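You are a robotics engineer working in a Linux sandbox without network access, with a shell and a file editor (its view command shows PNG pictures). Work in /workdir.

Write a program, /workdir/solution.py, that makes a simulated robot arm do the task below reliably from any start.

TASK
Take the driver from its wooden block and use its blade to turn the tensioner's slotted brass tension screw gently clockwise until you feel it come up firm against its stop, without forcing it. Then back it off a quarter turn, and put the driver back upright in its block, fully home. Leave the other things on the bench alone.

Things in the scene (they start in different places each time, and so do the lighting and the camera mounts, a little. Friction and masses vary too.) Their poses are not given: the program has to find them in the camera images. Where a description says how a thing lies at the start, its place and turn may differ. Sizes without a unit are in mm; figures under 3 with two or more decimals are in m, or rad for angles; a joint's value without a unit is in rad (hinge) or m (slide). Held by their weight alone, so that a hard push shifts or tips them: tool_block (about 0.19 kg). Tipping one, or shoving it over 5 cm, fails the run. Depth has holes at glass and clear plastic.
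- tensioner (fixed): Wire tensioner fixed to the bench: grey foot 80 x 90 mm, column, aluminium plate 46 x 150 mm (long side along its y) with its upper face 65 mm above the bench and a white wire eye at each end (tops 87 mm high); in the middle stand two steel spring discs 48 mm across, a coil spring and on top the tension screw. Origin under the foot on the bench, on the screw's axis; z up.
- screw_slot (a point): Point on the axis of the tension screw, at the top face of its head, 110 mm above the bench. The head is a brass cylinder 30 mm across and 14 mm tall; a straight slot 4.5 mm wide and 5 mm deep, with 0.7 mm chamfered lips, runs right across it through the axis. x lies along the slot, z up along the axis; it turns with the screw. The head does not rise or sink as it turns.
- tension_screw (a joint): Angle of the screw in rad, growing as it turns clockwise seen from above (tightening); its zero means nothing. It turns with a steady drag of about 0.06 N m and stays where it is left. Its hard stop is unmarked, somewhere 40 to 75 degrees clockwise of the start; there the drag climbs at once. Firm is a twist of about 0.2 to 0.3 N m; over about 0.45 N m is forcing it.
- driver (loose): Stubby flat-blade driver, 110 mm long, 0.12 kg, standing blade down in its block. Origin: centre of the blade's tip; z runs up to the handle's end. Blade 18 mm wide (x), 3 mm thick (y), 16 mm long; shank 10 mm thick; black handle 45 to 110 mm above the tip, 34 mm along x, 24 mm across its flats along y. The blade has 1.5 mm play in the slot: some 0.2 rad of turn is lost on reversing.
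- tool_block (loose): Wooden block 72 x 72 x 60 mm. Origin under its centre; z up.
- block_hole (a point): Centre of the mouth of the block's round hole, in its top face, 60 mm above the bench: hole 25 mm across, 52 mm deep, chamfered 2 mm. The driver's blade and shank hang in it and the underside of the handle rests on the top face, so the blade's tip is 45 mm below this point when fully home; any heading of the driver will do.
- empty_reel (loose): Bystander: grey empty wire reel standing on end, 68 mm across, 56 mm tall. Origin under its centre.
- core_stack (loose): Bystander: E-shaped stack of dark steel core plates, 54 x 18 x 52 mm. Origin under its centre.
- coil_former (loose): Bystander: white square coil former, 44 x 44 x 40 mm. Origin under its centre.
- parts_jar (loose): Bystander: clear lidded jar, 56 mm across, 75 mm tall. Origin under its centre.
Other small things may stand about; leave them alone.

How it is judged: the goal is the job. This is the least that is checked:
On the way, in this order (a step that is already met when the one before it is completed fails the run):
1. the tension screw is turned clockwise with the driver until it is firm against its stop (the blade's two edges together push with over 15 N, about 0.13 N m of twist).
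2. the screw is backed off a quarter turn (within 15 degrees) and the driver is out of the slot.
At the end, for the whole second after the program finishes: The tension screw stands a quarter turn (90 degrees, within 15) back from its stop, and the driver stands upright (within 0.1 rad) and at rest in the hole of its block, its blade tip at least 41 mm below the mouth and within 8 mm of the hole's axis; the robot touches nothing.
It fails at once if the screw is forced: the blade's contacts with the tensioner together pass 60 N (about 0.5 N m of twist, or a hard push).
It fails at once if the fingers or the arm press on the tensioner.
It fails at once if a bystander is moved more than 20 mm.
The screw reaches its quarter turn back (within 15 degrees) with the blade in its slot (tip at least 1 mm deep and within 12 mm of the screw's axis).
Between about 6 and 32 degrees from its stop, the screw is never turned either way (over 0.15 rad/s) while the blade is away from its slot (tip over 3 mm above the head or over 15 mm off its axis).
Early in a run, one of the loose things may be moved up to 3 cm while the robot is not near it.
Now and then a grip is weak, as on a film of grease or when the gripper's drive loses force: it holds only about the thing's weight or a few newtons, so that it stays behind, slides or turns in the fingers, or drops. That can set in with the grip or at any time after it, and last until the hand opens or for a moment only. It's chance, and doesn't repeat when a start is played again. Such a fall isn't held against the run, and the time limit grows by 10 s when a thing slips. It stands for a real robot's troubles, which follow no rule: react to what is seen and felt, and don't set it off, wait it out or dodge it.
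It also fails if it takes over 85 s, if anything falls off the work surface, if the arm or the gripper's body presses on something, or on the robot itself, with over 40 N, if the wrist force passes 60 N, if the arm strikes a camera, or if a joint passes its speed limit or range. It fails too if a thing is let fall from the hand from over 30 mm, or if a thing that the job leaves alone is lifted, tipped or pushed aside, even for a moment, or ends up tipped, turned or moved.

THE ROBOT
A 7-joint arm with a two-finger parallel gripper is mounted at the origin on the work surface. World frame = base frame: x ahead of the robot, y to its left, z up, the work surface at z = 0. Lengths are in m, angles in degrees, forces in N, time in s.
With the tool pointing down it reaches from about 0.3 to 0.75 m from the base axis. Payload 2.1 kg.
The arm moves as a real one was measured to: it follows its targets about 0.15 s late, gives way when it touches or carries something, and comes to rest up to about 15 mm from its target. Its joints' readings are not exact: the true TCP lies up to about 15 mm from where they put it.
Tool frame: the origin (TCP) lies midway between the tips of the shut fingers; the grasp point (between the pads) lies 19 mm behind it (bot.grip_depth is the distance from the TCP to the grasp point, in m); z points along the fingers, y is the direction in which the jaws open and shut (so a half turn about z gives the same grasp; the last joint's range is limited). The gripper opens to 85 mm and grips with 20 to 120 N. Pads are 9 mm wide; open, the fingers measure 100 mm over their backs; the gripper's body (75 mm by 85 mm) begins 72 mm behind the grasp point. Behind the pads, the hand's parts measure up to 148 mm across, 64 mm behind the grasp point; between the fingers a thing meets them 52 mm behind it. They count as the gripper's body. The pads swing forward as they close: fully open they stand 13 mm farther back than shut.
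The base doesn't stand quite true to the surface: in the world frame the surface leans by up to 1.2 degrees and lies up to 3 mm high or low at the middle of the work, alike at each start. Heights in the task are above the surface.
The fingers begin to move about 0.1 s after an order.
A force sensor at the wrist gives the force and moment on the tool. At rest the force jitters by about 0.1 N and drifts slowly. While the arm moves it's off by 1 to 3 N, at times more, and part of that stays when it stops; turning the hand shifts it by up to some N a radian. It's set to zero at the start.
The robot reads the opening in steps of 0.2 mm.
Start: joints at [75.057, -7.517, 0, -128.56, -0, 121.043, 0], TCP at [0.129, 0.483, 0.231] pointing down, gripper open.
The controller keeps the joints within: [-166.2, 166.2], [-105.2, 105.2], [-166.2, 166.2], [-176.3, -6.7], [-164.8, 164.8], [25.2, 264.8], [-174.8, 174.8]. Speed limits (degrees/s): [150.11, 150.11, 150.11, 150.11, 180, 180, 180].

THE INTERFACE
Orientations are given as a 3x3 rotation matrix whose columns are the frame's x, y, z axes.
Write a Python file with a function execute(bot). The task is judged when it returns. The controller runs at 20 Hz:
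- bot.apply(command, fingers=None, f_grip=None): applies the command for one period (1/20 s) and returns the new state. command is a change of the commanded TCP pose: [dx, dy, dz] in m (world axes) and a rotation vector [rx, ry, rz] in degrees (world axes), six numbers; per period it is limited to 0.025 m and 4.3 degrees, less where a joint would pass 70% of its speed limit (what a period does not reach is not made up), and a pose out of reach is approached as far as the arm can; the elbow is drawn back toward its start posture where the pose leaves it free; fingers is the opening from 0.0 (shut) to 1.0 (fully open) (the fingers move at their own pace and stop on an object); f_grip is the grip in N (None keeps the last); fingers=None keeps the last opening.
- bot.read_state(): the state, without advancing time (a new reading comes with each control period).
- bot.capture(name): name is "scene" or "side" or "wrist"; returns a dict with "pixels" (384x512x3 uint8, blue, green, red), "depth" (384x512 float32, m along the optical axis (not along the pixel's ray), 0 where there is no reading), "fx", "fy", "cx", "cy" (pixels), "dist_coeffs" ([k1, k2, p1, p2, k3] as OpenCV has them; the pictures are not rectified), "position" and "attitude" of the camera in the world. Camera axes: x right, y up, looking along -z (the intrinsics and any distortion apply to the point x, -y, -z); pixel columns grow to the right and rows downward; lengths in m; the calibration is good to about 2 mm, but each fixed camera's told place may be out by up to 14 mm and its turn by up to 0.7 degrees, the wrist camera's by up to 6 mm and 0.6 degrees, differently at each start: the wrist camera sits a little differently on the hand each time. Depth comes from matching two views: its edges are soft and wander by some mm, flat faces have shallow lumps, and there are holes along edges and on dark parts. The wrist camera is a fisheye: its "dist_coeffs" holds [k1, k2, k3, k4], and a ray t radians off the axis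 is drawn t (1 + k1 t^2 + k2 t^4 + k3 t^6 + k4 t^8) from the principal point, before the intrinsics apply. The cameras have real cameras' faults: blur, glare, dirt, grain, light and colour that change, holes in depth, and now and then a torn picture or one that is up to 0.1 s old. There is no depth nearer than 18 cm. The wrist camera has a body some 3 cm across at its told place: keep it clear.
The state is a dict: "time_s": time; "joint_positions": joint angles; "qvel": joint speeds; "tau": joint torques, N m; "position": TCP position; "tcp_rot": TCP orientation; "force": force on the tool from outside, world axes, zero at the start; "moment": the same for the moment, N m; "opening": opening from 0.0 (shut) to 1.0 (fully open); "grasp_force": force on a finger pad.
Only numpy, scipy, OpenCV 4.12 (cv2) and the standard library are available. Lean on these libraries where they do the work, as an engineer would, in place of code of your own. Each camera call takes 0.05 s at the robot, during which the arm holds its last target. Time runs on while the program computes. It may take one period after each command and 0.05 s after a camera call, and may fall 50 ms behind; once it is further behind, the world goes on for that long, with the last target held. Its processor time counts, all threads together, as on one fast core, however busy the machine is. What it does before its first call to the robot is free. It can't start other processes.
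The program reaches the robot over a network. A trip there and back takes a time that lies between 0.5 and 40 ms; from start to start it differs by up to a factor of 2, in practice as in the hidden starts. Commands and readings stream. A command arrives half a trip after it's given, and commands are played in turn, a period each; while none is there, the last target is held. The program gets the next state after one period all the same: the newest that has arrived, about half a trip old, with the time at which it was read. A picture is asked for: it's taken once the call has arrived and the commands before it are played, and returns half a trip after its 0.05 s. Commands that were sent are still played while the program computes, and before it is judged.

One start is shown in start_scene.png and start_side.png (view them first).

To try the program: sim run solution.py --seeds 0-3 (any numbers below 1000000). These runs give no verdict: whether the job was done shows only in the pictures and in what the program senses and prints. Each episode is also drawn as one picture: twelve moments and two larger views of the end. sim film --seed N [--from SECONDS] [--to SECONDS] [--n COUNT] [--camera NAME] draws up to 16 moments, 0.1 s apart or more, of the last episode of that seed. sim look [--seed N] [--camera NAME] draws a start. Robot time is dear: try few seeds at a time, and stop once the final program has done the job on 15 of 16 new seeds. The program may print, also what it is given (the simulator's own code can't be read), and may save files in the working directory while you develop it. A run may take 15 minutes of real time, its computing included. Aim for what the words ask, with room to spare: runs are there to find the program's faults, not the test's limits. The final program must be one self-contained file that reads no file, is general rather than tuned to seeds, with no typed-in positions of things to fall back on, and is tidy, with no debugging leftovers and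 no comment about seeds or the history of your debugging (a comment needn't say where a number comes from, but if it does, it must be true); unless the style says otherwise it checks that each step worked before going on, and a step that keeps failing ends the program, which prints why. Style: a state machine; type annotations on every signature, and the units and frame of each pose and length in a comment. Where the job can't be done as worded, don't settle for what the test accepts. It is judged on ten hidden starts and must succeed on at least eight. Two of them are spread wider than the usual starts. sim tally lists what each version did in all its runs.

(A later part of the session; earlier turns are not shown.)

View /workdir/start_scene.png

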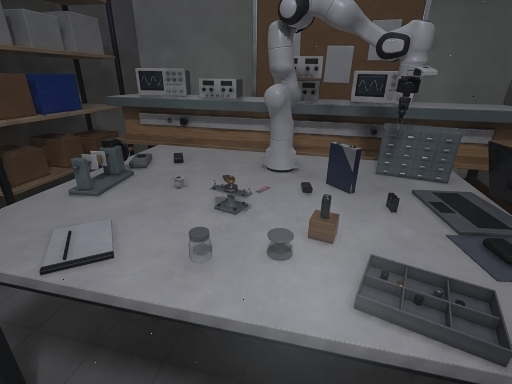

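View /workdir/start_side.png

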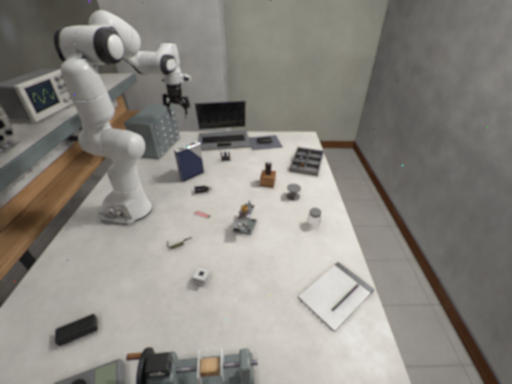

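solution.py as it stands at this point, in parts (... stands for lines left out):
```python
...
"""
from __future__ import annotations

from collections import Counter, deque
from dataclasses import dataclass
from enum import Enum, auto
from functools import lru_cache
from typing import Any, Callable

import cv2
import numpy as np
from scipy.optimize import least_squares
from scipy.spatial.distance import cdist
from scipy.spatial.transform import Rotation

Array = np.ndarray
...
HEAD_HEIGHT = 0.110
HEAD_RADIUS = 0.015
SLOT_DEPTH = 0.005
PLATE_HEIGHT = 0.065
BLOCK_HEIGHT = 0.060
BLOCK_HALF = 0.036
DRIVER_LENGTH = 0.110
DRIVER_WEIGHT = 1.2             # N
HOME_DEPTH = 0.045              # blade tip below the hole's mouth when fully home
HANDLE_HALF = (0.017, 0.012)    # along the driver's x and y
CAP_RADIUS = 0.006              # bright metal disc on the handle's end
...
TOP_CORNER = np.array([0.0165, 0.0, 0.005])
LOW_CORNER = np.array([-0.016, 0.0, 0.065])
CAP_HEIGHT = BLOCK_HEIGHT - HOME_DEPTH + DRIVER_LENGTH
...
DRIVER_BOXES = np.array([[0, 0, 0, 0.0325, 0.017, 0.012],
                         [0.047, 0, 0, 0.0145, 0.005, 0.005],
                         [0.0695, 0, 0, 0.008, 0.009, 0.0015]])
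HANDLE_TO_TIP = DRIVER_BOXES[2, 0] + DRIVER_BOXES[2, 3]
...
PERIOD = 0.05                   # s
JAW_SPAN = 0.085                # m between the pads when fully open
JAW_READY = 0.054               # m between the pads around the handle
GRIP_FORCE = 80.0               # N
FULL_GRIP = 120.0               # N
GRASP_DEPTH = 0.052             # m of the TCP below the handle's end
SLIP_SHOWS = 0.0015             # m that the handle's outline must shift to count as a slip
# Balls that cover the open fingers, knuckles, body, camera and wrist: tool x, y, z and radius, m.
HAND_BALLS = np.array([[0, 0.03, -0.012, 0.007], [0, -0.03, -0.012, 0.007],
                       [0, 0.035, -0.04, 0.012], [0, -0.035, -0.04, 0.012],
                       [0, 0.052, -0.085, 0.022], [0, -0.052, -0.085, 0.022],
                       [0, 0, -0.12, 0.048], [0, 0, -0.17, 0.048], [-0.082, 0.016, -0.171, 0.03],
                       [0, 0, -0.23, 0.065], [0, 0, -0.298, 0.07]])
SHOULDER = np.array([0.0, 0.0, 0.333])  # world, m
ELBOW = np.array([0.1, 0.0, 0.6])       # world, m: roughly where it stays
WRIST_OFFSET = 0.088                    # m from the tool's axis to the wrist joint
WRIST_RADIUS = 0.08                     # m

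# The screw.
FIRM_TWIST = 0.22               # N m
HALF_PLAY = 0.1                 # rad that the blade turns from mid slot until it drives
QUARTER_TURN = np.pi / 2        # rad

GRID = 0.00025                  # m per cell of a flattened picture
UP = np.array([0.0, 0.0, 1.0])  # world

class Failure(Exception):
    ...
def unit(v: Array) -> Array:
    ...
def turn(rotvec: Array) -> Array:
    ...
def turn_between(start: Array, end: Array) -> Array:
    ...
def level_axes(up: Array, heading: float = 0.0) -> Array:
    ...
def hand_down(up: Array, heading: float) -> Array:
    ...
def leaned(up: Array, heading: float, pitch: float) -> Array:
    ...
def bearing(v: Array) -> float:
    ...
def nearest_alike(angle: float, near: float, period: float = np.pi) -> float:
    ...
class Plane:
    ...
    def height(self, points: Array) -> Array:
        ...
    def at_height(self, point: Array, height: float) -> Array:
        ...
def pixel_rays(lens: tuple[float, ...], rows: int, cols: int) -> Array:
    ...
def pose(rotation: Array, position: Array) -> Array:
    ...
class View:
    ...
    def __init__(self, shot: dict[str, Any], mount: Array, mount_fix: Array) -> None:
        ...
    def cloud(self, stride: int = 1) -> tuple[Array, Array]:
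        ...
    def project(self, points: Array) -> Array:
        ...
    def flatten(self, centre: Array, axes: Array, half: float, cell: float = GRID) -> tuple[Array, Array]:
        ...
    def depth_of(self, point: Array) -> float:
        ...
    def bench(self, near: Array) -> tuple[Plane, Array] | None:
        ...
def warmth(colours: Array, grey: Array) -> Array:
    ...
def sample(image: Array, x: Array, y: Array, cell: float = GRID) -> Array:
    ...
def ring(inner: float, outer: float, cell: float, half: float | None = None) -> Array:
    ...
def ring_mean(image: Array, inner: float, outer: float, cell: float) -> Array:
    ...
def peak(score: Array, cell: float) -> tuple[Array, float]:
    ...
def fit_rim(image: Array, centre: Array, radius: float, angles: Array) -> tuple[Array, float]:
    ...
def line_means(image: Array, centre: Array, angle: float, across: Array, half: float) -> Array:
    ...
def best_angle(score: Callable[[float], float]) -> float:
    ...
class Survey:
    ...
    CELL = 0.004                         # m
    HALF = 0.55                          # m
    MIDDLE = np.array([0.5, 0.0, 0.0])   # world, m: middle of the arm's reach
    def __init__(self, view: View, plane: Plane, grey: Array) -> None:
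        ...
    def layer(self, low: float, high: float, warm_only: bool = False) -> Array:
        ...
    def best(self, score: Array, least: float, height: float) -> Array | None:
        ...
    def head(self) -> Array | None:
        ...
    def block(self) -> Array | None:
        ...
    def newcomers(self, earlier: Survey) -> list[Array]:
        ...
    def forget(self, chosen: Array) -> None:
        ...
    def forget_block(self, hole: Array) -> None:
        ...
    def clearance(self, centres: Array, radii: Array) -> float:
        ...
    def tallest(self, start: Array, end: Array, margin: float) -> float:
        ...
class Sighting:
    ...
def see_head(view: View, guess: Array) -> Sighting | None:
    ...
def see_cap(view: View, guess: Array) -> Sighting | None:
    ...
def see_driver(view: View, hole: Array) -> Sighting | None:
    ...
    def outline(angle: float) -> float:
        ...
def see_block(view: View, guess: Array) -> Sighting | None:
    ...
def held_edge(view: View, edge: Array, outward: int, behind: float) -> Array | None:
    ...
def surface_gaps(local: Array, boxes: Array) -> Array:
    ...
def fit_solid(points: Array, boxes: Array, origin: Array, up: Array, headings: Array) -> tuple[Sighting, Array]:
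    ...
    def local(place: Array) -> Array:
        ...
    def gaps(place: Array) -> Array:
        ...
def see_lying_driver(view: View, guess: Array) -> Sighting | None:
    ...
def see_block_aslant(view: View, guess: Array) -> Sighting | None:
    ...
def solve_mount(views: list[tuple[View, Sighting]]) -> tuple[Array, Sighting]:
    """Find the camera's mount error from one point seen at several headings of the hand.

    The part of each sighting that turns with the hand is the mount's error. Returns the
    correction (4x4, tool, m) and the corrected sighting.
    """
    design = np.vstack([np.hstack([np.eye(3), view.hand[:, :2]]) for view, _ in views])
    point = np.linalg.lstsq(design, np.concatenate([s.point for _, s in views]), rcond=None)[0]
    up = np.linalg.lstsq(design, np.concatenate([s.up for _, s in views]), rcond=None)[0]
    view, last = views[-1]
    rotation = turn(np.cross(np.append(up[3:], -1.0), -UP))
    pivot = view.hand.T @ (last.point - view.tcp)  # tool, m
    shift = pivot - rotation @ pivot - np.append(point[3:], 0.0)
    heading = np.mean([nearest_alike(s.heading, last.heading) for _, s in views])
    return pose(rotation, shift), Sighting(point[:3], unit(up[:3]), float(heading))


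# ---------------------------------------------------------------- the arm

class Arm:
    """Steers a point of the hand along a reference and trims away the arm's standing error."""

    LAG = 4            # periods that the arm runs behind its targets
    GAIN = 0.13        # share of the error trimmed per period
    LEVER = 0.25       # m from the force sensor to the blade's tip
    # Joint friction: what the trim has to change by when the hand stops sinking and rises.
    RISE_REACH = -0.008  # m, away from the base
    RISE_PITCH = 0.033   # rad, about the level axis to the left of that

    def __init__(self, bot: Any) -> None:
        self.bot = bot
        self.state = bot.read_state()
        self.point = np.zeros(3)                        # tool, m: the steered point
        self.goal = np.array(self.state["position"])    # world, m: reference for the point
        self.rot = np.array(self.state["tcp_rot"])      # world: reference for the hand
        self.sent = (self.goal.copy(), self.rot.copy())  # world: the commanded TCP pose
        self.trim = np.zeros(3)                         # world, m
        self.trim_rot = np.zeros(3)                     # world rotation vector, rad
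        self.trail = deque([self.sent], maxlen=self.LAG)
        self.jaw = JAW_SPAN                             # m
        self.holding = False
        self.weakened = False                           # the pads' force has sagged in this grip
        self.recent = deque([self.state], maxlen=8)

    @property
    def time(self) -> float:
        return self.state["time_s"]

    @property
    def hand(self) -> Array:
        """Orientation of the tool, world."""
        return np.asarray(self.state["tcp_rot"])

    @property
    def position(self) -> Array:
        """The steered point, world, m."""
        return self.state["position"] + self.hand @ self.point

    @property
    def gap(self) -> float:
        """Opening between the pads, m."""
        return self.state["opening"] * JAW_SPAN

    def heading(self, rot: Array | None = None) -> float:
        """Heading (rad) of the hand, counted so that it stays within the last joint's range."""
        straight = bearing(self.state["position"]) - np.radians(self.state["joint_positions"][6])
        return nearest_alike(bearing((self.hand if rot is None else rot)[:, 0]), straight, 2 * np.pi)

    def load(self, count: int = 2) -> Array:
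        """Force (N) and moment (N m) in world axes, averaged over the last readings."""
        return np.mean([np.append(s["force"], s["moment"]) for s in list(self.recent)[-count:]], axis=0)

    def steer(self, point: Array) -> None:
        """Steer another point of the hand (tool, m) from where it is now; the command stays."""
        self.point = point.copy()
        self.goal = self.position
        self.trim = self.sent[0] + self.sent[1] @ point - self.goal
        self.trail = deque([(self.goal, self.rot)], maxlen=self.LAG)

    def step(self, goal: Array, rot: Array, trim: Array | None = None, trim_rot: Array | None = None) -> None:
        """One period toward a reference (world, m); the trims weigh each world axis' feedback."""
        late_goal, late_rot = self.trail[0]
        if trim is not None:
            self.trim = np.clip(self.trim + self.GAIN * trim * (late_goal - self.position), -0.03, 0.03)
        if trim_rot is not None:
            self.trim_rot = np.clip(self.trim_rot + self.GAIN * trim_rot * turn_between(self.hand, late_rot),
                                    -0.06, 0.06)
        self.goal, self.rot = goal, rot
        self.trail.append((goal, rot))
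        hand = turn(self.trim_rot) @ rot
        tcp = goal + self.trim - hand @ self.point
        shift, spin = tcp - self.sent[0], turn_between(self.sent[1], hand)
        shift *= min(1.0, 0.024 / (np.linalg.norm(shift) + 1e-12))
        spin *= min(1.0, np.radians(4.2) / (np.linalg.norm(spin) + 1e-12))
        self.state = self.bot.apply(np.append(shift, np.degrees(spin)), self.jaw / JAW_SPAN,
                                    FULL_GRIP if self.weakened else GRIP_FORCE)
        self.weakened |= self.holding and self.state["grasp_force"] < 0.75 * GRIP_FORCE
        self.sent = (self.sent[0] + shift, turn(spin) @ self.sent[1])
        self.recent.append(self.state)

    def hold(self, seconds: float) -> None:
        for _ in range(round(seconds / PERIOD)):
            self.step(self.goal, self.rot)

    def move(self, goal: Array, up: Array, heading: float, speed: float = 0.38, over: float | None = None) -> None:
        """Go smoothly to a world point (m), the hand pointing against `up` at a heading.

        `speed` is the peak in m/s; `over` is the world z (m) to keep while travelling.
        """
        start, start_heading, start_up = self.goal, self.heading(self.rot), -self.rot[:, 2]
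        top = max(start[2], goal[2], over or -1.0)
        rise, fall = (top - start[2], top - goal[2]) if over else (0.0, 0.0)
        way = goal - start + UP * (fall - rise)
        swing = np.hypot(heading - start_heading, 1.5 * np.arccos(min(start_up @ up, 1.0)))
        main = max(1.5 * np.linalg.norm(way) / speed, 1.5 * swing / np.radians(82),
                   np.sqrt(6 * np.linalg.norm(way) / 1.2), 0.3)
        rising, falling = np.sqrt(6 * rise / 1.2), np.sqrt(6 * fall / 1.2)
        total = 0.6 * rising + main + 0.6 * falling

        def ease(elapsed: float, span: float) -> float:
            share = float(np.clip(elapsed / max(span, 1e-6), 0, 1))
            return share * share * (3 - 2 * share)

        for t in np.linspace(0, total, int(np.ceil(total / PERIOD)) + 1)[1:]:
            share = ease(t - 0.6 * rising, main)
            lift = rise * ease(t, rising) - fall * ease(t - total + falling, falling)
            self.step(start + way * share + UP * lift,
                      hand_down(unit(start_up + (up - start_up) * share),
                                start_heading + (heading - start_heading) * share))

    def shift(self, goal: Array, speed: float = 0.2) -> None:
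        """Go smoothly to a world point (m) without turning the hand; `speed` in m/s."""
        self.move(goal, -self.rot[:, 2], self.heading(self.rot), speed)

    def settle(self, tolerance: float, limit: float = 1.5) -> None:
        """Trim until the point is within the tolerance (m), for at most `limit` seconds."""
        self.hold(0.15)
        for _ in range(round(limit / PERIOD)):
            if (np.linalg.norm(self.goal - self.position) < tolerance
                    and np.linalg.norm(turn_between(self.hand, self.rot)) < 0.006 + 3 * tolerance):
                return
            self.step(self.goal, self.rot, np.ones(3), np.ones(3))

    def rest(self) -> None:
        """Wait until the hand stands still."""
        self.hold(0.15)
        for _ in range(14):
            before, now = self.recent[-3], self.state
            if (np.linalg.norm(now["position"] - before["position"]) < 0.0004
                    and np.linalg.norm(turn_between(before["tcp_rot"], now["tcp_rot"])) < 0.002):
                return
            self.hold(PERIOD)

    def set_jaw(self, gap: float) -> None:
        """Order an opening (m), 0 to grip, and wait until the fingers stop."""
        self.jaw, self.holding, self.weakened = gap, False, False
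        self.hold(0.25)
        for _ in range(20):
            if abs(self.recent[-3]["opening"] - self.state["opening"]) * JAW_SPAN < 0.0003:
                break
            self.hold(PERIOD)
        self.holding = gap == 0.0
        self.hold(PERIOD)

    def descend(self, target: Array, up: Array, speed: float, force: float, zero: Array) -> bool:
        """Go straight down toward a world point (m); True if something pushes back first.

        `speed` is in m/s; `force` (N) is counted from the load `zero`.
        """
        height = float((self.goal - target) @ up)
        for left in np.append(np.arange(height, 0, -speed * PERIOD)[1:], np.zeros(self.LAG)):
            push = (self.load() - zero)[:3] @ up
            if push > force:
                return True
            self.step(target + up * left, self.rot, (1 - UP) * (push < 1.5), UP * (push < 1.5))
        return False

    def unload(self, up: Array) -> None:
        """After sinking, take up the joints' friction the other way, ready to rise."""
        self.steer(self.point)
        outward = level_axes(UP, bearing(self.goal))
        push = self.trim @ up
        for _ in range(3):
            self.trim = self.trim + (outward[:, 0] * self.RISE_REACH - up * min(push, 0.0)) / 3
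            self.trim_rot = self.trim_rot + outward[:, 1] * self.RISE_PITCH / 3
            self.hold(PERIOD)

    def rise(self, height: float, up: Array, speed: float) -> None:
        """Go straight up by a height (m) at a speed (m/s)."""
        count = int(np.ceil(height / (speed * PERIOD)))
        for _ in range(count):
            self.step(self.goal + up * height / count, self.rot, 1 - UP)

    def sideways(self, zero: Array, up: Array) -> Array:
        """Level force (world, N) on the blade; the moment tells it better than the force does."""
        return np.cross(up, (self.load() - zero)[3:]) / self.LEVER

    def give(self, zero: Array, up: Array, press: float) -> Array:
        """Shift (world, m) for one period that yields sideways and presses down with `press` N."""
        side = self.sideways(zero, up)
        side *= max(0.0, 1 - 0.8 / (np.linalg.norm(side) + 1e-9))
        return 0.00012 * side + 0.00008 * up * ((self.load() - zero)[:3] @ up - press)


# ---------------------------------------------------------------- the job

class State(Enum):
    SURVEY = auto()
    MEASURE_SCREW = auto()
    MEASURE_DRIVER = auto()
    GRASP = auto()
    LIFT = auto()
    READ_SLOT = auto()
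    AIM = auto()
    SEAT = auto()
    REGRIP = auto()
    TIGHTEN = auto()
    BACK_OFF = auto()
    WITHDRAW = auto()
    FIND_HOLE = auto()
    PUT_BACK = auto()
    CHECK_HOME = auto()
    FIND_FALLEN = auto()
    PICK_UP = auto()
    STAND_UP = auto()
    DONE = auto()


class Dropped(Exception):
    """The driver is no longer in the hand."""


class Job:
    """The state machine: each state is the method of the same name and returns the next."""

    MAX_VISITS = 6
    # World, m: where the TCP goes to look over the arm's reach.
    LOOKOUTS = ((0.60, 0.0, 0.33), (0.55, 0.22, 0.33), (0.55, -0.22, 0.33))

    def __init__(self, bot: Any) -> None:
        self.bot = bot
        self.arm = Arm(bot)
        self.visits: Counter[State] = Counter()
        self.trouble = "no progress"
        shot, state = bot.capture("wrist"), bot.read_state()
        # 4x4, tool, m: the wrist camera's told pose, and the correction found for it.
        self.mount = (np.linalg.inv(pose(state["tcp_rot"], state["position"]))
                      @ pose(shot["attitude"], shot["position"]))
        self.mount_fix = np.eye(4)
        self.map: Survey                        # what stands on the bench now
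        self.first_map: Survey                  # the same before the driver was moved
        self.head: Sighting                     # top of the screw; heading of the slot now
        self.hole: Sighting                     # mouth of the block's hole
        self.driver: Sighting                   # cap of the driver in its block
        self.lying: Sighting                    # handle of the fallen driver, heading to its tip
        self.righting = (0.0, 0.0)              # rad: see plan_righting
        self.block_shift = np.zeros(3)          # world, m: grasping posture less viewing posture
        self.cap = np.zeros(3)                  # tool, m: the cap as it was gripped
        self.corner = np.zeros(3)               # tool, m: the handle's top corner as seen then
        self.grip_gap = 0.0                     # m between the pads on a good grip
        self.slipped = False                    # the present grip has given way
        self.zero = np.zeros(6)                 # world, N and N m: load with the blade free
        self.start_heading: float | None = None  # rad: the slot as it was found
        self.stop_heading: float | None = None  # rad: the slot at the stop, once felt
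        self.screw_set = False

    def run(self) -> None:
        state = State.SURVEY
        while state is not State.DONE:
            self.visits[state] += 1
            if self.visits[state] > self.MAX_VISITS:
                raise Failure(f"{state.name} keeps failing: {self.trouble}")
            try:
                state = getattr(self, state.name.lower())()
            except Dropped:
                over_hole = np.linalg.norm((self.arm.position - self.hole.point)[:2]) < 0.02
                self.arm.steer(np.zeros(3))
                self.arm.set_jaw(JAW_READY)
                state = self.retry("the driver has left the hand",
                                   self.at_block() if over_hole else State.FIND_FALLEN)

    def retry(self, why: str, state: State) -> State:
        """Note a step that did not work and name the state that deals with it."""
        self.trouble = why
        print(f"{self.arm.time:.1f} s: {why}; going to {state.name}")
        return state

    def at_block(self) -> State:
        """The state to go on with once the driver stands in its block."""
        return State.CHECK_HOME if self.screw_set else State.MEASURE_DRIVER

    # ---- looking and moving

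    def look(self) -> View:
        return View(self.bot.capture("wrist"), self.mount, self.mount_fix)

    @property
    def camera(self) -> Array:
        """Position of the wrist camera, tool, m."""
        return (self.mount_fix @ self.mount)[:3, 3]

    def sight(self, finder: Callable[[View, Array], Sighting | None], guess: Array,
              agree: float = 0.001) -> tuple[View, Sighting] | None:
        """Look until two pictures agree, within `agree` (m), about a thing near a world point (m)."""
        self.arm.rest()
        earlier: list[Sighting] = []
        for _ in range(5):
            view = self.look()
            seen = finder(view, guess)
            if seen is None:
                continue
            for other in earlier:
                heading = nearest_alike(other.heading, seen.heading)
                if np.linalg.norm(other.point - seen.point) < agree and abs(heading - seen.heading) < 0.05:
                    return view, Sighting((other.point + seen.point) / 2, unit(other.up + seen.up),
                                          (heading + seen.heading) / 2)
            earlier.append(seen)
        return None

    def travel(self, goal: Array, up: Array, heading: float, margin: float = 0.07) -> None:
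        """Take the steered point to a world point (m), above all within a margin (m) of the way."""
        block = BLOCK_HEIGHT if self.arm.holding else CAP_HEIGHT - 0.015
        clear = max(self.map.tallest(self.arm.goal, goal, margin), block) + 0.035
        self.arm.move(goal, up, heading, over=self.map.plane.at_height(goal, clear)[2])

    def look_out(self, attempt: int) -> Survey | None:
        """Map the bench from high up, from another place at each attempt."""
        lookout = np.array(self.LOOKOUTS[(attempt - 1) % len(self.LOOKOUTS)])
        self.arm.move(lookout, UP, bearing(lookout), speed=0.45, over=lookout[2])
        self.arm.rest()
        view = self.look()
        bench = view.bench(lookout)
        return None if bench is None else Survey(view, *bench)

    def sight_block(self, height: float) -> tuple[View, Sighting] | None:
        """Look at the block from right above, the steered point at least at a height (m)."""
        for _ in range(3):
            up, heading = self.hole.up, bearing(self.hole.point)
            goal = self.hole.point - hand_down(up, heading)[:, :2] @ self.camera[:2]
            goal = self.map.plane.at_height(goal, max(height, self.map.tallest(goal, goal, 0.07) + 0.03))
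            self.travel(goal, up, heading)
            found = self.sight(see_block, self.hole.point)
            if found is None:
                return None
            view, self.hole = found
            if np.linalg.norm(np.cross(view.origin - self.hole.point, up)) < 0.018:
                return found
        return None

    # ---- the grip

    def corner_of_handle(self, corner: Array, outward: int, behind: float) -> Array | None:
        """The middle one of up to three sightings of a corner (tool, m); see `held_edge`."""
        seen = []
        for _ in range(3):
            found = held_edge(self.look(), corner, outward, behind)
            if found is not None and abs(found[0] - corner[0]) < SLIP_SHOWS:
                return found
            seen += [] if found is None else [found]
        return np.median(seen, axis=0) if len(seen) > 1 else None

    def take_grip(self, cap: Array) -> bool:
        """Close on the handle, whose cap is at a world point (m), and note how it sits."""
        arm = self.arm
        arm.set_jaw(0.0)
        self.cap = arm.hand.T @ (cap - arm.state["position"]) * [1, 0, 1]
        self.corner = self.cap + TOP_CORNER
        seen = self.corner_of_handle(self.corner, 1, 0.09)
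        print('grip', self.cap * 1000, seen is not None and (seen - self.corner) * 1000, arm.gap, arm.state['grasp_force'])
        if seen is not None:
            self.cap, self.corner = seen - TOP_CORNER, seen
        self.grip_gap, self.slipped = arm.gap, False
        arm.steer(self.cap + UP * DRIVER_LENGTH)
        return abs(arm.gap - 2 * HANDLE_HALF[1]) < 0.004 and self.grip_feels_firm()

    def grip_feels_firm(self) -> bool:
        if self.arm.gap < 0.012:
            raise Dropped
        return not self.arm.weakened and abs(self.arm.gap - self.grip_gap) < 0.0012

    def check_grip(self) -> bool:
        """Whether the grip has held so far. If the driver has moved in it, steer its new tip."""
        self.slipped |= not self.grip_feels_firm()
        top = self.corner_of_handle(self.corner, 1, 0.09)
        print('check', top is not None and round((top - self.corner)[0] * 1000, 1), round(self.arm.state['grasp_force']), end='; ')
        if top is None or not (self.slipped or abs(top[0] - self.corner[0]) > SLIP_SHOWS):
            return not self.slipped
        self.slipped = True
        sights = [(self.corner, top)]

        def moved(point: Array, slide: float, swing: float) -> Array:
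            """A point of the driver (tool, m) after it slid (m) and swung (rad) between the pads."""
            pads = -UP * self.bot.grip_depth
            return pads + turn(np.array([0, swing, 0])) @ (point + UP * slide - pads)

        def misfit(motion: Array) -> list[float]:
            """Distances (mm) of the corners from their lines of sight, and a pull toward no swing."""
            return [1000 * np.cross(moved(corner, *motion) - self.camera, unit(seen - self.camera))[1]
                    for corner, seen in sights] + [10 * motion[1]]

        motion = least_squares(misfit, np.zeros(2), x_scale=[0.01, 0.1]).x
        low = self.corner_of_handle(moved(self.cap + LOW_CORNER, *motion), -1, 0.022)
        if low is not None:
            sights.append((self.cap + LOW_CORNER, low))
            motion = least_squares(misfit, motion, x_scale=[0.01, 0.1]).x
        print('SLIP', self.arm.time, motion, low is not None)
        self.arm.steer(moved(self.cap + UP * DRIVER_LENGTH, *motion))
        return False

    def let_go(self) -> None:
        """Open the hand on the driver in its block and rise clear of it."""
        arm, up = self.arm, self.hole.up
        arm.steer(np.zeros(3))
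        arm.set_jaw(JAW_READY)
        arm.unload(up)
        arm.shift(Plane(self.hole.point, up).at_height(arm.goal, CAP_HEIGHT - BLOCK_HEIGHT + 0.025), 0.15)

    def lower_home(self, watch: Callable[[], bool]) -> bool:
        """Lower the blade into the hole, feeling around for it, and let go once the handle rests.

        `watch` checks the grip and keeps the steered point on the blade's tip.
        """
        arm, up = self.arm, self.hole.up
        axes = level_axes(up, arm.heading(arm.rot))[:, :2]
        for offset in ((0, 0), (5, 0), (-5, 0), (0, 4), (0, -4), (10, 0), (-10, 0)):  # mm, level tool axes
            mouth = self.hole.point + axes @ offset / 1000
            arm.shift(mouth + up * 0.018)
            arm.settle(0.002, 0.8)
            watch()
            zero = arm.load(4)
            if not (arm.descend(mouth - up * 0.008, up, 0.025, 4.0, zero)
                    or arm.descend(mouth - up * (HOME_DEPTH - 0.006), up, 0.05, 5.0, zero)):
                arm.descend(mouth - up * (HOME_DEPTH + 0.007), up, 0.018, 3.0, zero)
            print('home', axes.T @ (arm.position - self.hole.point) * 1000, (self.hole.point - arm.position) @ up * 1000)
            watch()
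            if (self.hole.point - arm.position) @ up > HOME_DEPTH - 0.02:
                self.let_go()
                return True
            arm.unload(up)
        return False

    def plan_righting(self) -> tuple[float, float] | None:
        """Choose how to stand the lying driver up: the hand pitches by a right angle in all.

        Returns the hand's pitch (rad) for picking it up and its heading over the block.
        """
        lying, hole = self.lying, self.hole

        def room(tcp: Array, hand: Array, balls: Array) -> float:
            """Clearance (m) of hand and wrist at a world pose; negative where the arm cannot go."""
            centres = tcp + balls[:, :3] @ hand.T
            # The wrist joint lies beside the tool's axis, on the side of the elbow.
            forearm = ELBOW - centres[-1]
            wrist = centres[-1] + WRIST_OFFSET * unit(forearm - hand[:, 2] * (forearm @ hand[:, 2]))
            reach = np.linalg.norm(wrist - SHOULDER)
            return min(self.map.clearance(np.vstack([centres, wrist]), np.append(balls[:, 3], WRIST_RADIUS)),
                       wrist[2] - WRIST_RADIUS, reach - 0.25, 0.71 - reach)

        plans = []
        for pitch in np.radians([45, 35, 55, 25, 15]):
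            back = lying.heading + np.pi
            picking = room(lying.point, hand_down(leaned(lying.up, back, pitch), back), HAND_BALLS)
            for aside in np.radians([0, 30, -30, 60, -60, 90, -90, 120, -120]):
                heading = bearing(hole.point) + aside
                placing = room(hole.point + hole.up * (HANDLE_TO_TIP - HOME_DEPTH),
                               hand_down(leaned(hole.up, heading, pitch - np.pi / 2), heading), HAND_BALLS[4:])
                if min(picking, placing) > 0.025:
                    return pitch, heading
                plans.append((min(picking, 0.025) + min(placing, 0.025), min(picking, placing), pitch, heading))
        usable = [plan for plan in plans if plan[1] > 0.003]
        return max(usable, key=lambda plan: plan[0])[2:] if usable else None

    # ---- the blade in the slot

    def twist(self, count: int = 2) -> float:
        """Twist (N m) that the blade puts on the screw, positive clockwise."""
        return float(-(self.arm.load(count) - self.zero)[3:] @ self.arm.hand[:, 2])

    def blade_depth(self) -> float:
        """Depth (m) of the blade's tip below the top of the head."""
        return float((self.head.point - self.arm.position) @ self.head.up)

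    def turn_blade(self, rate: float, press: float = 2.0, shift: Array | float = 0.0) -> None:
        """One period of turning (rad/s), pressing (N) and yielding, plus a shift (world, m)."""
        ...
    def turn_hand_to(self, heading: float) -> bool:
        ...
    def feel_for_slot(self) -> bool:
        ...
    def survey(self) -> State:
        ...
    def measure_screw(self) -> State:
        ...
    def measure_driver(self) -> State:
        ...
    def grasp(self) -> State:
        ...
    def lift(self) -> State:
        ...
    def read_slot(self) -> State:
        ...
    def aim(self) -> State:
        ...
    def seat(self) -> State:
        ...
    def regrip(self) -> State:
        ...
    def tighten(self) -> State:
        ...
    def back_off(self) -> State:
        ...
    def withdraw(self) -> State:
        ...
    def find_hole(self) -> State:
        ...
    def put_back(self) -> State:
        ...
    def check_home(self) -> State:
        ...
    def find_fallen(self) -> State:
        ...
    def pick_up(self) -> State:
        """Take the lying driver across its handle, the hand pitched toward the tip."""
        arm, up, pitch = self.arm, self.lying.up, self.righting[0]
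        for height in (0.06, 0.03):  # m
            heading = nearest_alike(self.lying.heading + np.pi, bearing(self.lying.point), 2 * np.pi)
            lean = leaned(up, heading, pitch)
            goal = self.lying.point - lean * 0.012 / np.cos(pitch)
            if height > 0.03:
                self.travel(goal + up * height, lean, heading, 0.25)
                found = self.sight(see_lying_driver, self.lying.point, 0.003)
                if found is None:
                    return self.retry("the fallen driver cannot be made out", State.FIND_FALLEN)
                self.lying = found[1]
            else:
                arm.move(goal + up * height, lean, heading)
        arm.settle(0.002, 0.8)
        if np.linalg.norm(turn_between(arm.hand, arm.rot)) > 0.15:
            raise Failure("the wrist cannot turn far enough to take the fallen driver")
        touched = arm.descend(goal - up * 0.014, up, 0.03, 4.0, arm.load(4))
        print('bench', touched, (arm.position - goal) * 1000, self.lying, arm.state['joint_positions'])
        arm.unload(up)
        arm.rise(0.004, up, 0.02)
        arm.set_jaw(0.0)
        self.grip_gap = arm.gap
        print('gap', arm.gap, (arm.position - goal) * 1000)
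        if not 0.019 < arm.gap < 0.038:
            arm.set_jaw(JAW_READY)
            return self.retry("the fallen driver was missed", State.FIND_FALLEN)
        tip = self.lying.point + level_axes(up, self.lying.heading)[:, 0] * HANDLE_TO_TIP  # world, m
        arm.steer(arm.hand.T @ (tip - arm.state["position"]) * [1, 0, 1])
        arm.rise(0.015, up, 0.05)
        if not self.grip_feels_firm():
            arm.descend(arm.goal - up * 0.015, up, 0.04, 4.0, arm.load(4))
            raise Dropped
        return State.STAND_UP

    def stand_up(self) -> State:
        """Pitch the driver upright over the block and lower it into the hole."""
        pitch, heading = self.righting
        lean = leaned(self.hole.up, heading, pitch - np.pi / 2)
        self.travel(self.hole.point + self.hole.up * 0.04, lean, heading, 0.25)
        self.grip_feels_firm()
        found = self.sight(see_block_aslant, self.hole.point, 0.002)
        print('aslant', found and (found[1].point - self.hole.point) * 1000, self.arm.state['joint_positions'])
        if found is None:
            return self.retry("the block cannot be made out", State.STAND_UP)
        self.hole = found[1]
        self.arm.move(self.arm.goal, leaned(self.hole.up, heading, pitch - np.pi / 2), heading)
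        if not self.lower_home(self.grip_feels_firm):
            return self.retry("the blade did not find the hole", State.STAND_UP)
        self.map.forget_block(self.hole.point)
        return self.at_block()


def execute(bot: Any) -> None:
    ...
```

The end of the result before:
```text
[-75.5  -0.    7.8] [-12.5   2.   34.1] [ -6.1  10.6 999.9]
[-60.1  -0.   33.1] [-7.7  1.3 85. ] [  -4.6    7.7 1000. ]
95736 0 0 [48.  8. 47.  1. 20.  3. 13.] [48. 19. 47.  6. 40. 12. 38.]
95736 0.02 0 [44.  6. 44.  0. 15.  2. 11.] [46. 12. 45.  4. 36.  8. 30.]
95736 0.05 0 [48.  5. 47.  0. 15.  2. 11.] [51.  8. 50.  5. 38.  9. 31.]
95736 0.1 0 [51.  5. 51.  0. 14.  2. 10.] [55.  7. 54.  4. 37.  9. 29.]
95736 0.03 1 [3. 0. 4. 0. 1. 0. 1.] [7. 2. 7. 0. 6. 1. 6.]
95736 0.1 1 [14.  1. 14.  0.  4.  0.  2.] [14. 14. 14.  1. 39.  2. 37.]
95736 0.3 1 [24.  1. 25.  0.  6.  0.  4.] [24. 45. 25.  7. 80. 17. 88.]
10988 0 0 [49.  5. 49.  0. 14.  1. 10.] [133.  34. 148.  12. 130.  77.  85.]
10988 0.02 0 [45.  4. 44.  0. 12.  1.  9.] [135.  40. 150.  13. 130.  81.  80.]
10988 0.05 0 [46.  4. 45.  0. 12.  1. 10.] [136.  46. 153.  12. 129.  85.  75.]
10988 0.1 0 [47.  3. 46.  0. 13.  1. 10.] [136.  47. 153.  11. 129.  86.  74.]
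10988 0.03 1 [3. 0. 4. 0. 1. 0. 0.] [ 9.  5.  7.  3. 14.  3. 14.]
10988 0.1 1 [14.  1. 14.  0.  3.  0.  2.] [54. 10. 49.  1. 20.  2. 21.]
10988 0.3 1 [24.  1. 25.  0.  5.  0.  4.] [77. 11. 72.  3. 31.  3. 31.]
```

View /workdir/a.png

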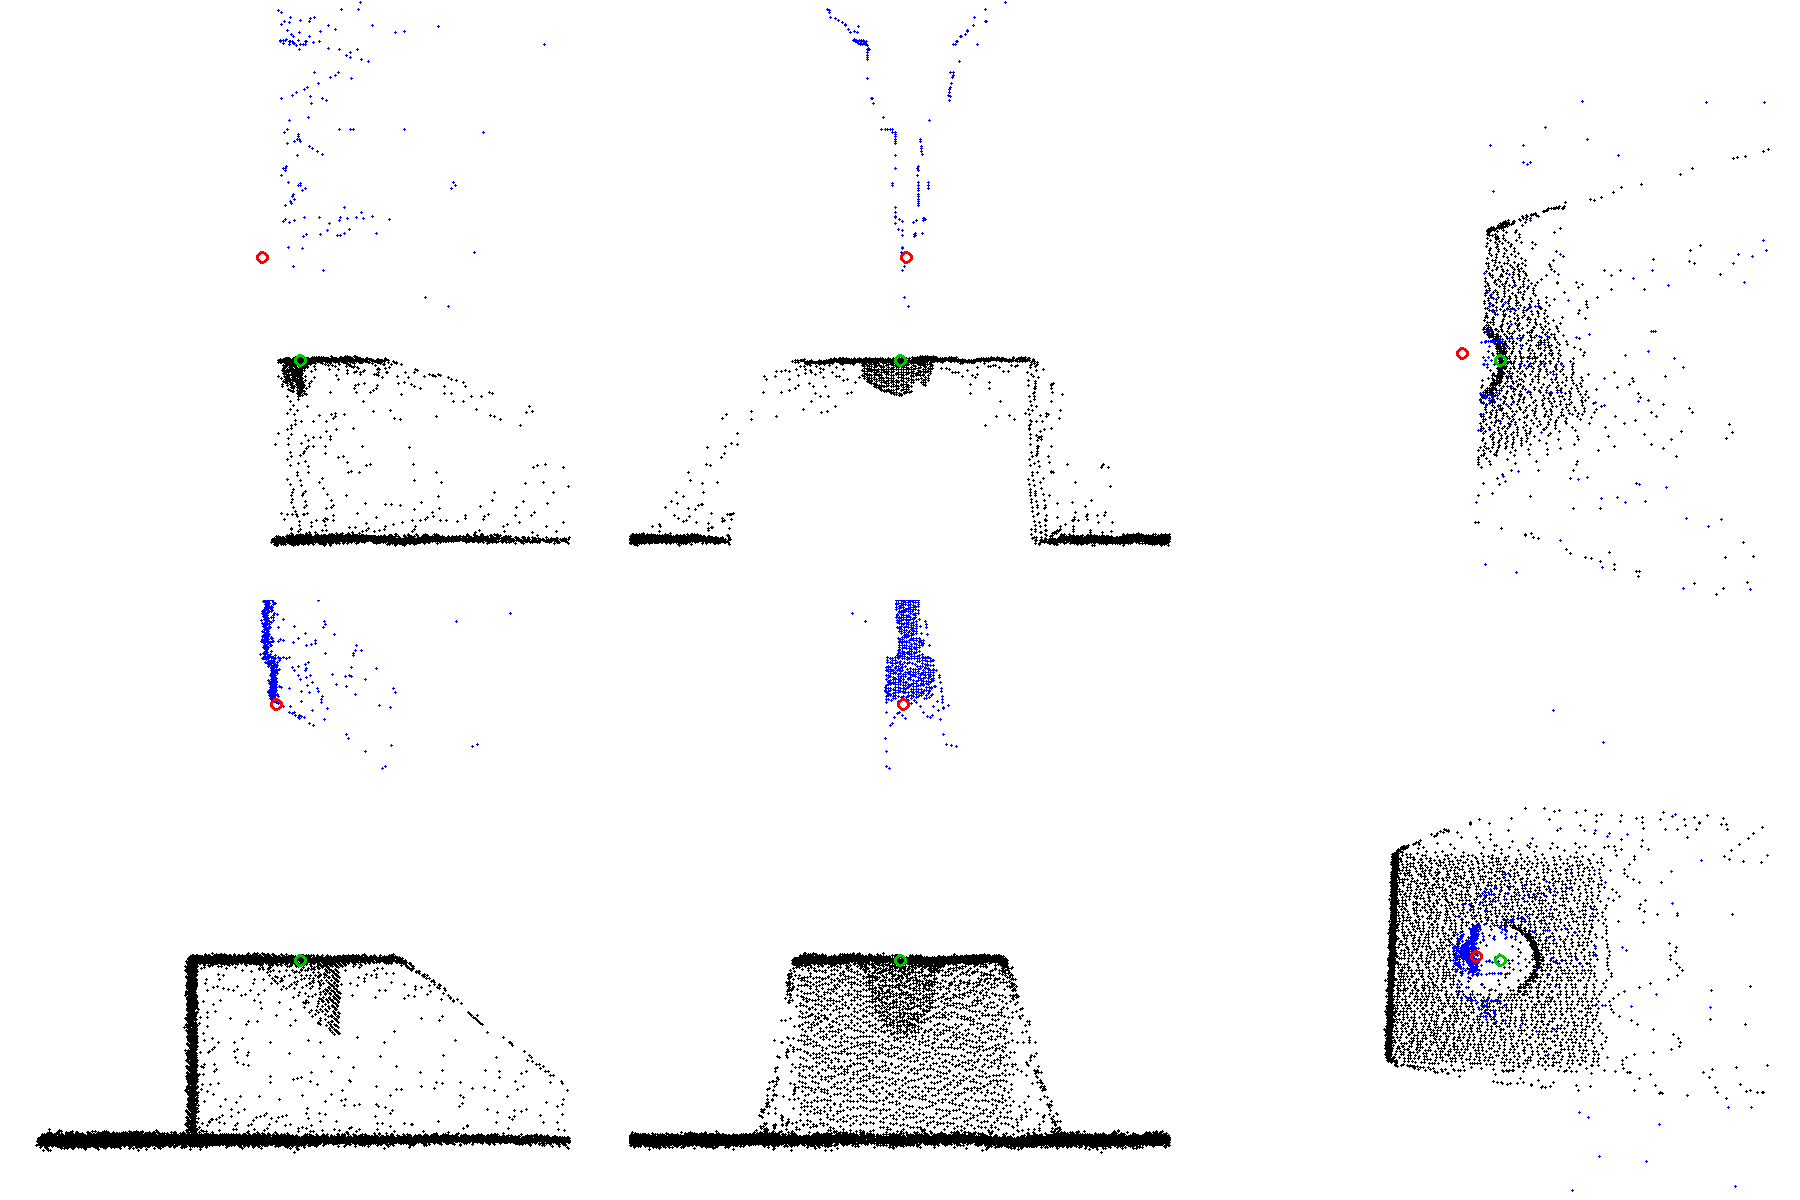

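```bash
cd /workdir; cat > e3.py <<'E'
exec(open('ed.py').read())
between("SHOULDER = ","\n# The screw.",'''
# The arm: modified Denavit-Hartenberg rows (a and d in m, alpha in degrees) out to the TCP.
LINKS = ((0, 0.333, 0), (0, 0, -90), (0, 0.316, 90), (0.0825, 0, 90),
         (-0.0825, 0.384, -90), (0, 0, 90), (0.088, 0.298, 90))
# Degrees: the joints' ranges less a margin; the fifth is kept from flipping the wrist over.
JOINT_ROOM = np.array([[-150, -95, -150, -168, -125, 40, -162], [150, 95, 150, -25, 125, 235, 162]])
WRIST_RADIUS = 0.075            # m
''')
rep("class Arm:\n",'''def sweep(start: Array, start_up: Array, start_heading: float, goal: Array, up: Array, heading: float,
          speed: float, over: float | None, period: float = PERIOD) -> Iterator[tuple[Array, Array]]:
    """World positions (m) and hand orientations, one per period (s), of a smooth move.

    The hand points against `up`. `speed` is the peak in m/s; `over` is a world z (m) to
    travel at, if the ends are not higher.
    """
    top = max(start[2], goal[2], over or -1.0)
    rise, fall = (top - start[2], top - goal[2]) if over else (0.0, 0.0)
    way = goal - start + UP * (fall - rise)
    swing = np.hypot(heading - start_heading, 1.5 * np.arccos(min(start_up @ up, 1.0)))
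    main = max(1.5 * np.linalg.norm(way) / speed, 1.5 * swing / np.radians(82),
               np.sqrt(5 * np.linalg.norm(way)), 0.3)
    rising, falling = np.sqrt(5 * rise), np.sqrt(5 * fall)
    total = 0.6 * rising + main + 0.6 * falling

    def ease(elapsed: float, span: float) -> float:
        share = min(max(elapsed / max(span, 1e-6), 0.0), 1.0)
        return share * share * (3 - 2 * share)

    for t in np.linspace(0, total, int(np.ceil(total / period)) + 1)[1:]:
        share = ease(t - 0.6 * rising, main)
        lift = rise * ease(t, rising) - fall * ease(t - total + falling, falling)
        yield (start + way * share + UP * lift,
               hand_down(unit(start_up + (up - start_up) * share), start_heading + (heading - start_heading) * share))


def link_frames(joints: Array) -> Array:
    """World poses (7x4x4, m) of the links for joint angles (rad); the last is the tool's."""
    frames = [np.eye(4)]
    for (a, d, alpha), angle in zip(LINKS, joints):
        ca, sa, c, s = np.cos(np.radians(alpha)), np.sin(np.radians(alpha)), np.cos(angle), np.sin(angle)
        frames.append(frames[-1] @ np.array([[c, -s, 0, a], [s * ca, c * ca, -sa, -d * sa],
                                             [s * sa, c * sa, ca, d * ca], [0, 0, 0, 1]]))
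    return np.array(frames[1:])


def rehearse(joints: Array, start: tuple[Array, Array, float], goal: tuple[Array, Array, float]) -> Array | None:
    """Joint angles (rad) after a move of the TCP; None if they leave their room on the way.

    Each end is a world position (m), the direction the hand points against, and a heading.
    """
    for position, hand in sweep(*start, *goal, 0.38, 0.22, period=3 * PERIOD):
        frames = link_frames(joints)
        axes, tcp = frames[:, :3, 2], frames[-1, :3, 3]
        jacobian = np.vstack([np.cross(axes, tcp - frames[:, :3, 3]).T, axes.T])
        elbow = -0.1 * joints[2] * np.eye(7)[2]  # the controller draws the elbow back
        error = np.append(position - tcp, turn_between(frames[-1, :3, :3], hand))
        joints = joints + elbow + np.linalg.lstsq(jacobian, error - jacobian @ elbow, rcond=None)[0]
        if (np.degrees(joints) < JOINT_ROOM[0]).any() or (np.degrees(joints) > JOINT_ROOM[1]).any():
            return None
    return joints


class Arm:
''')
between("    def move(","    def shift(",'''    @property
    def attitude(self) -> tuple[Array, float]:
        """Reference of the hand: the world direction it points against, and its heading."""
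        return -self.rot[:, 2], self.heading(self.rot)

    def move(self, goal: Array, up: Array, heading: float, speed: float = 0.38, over: float | None = None) -> None:
        """Go smoothly to a world point (m); see `sweep`."""
        for point, hand in sweep(self.goal, *self.attitude, goal, up, heading, speed, over):
            self.step(point, hand)

''')
rep("self.move(goal, -self.rot[:, 2], self.heading(self.rot), speed)","self.move(goal, *self.attitude, speed)")
rep("Any, Callable\n","Any, Callable, Iterator\n")
between("    def rest(","    def set_jaw",'''    def rest(self) -> None:
        """Wait until the hand stands still, making up what the controller cut from a move."""
        for _ in range(2):
            self.hold(0.15)
            for _ in range(14):
                before, now = self.recent[-3], self.state
                if (np.linalg.norm(now["position"] - before["position"]) < 0.0004
                        and np.linalg.norm(turn_between(before["tcp_rot"], now["tcp_rot"])) < 0.002):
                    break
                self.hold(PERIOD)
            if (np.linalg.norm(self.goal - self.position) < 0.025
                    and np.linalg.norm(turn_between(self.hand, self.rot)) < 0.1):
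                return
            self.sent = (np.array(self.state["position"]), self.hand.copy())
            self.trim, self.trim_rot = np.zeros(3), np.zeros(3)
            self.hold(0.3)

''')
between("    def plan_righting(","    # ---- the blade in the slot",'''    def plan_righting(self) -> tuple[float, float] | None:
        """Choose how to stand the lying driver up: the hand pitches by a right angle in all.

        Returns the hand's pitch (rad) for picking it up and its heading over the block.
        """
        lying, hole = self.lying, self.hole

        def reach(joints: Array, start: tuple[Array, Array, float], goal: tuple[Array, Array, float],
                  balls: Array, margin: float) -> Array | None:
            """Joint angles (rad) after a move, if hand and wrist end a margin (m) clear of all."""
            if self.map.clearance(goal[0] + balls[:, :3] @ hand_down(*goal[1:]).T, balls[:, 3]) < margin:
                return None
            joints = rehearse(joints, start, goal)
            if joints is None:
                return None
            wrist = link_frames(joints)[[4], :3, 3]
            room = min(self.map.clearance(wrist, np.array([WRIST_RADIUS])), wrist[0, 2] - WRIST_RADIUS)
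            return joints if room > margin else None

        now = (self.arm.goal, *self.arm.attitude)
        back = nearest_alike(lying.heading + np.pi, bearing(lying.point), 2 * np.pi)
        upright = (hole.point + hole.up * 0.1, hole.up, bearing(hole.point))
        for margin in (0.015, 0.003):  # m
            for pitch in np.radians([45, 55, 35, 25, 15]):
                pick = (lying.point, leaned(lying.up, back, pitch), back)
                picking = reach(np.radians(self.arm.state["joint_positions"]), now, pick, HAND_BALLS, margin)
                if picking is None:
                    continue
                headings = bearing(hole.point) + np.radians([60, -60, 90, -90, 120, -120, 30, -30])
                for heading in sorted(headings, key=lambda h: abs(h - back) + abs(h - bearing(hole.point))):
                    place = (hole.point + hole.up * (HANDLE_TO_TIP - HOME_DEPTH),
                             leaned(hole.up, heading, pitch - np.pi / 2), heading)
                    placing = reach(picking, pick, place, HAND_BALLS[4:], 0.015)
                    if placing is not None and rehearse(placing, place, upright) is not None:
                        return pitch, heading
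        return None

''')
rep("""        self.travel(self.hole.point + self.hole.up * 0.04, lean, heading, 0.25)
""","""        # Stop short of the block, so that all of it is far enough for the camera's depth.
        short = level_axes(self.hole.up, heading) @ [-0.06 * np.cos(pitch) ** 4, 0, 0.075]
        self.travel(self.hole.point + short, lean, heading, 0.2)
""")
rep("        self.arm.move(self.arm.goal, leaned(self.hole.up, heading, pitch - np.pi / 2), heading)\n","")
rep("lean, heading, 0.25)","lean, heading, 0.2)")
rep("""        if np.linalg.norm(turn_between(arm.hand, arm.rot)) > 0.15:
            raise Failure("the wrist cannot turn far enough to take the fallen driver")
""","")
save()
E
python3 e3.py; cat > t7.py <<'E'
from solution import *
import pickle,sys,time,types
caps,log=pickle.load(open('data/r70635.pkl','rb'))
V=lambda c:View(c,c['mount'],c['fix']);v=V(caps[0]);m=Survey(v,*v.bench(np.array([.6,0,0])));B=m.block();H=m.head();print(B,H)
q=np.array([s for s in log if s['tag']=='survey'][-1]['joint_positions'])
j=Job.__new__(Job);j.map=m;j.arm=types.SimpleNamespace(goal=np.array([.6,0,.33]),attitude=(UP,0.),state={'joint_positions':q})
for Bp in (B,np.array([.42,-.15,.07])):
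  j.hole=Sighting(Bp,m.plane.up)
  for p in([.53,0,.02],[.42,.0,.02]):
    o=[];t=time.time()
    for h in range(0,360,20):
        j.lying=Sighting(np.array(p),m.plane.up,np.radians(h));r=j.plan_righting();o.append('%d:%s'%(h,r and '%d/%d'%(np.degrees(r[0])+.5,round(np.degrees(r[1]-bearing(Bp))))))
    print(p,' '.join(o),'%.2f'%((time.time()-t)/18))
E
OMP_NUM_THREADS=1 python3 t7.py
```

```text
[ 0.556      -0.204       0.07299001] [0.452     0.232     0.1123824]
[0.53, 0, 0.02] 0:None 20:35/-60 40:45/-60 60:45/-60 80:35/-60 100:35/-30 120:45/-30 140:25/-30 160:15/60 180:15/60 200:15/60 220:15/60 240:45/60 260:45/60 280:45/60 300:45/60 320:45/60 340:25/60 0.05
[0.42, 0.0, 0.02] 0:None 20:None 40:15/-60 60:45/-60 80:45/-60 100:45/-30 120:45/-30 140:45/-30 160:45/30 180:45/30 200:35/30 220:45/60 240:45/60 260:35/60 280:45/60 300:45/60 320:35/60 340:15/60 0.04
[0.53, 0, 0.02] 0:None 20:35/-60 40:45/-60 60:45/-60 80:35/-60 100:35/-60 120:45/-60 140:25/-60 160:15/-90 180:15/90 200:15/90 220:15/60 240:45/60 260:45/60 280:45/60 300:45/60 320:45/60 340:25/60 0.05
[0.42, 0.0, 0.02] 0:None 20:None 40:15/-90 60:45/-60 80:45/-60 100:45/-60 120:45/-60 140:45/-60 160:45/-30 180:45/-30 200:35/60 220:45/60 240:45/60 260:35/60 280:45/60 300:45/90 320:35/-60 340:15/-60 0.06
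```

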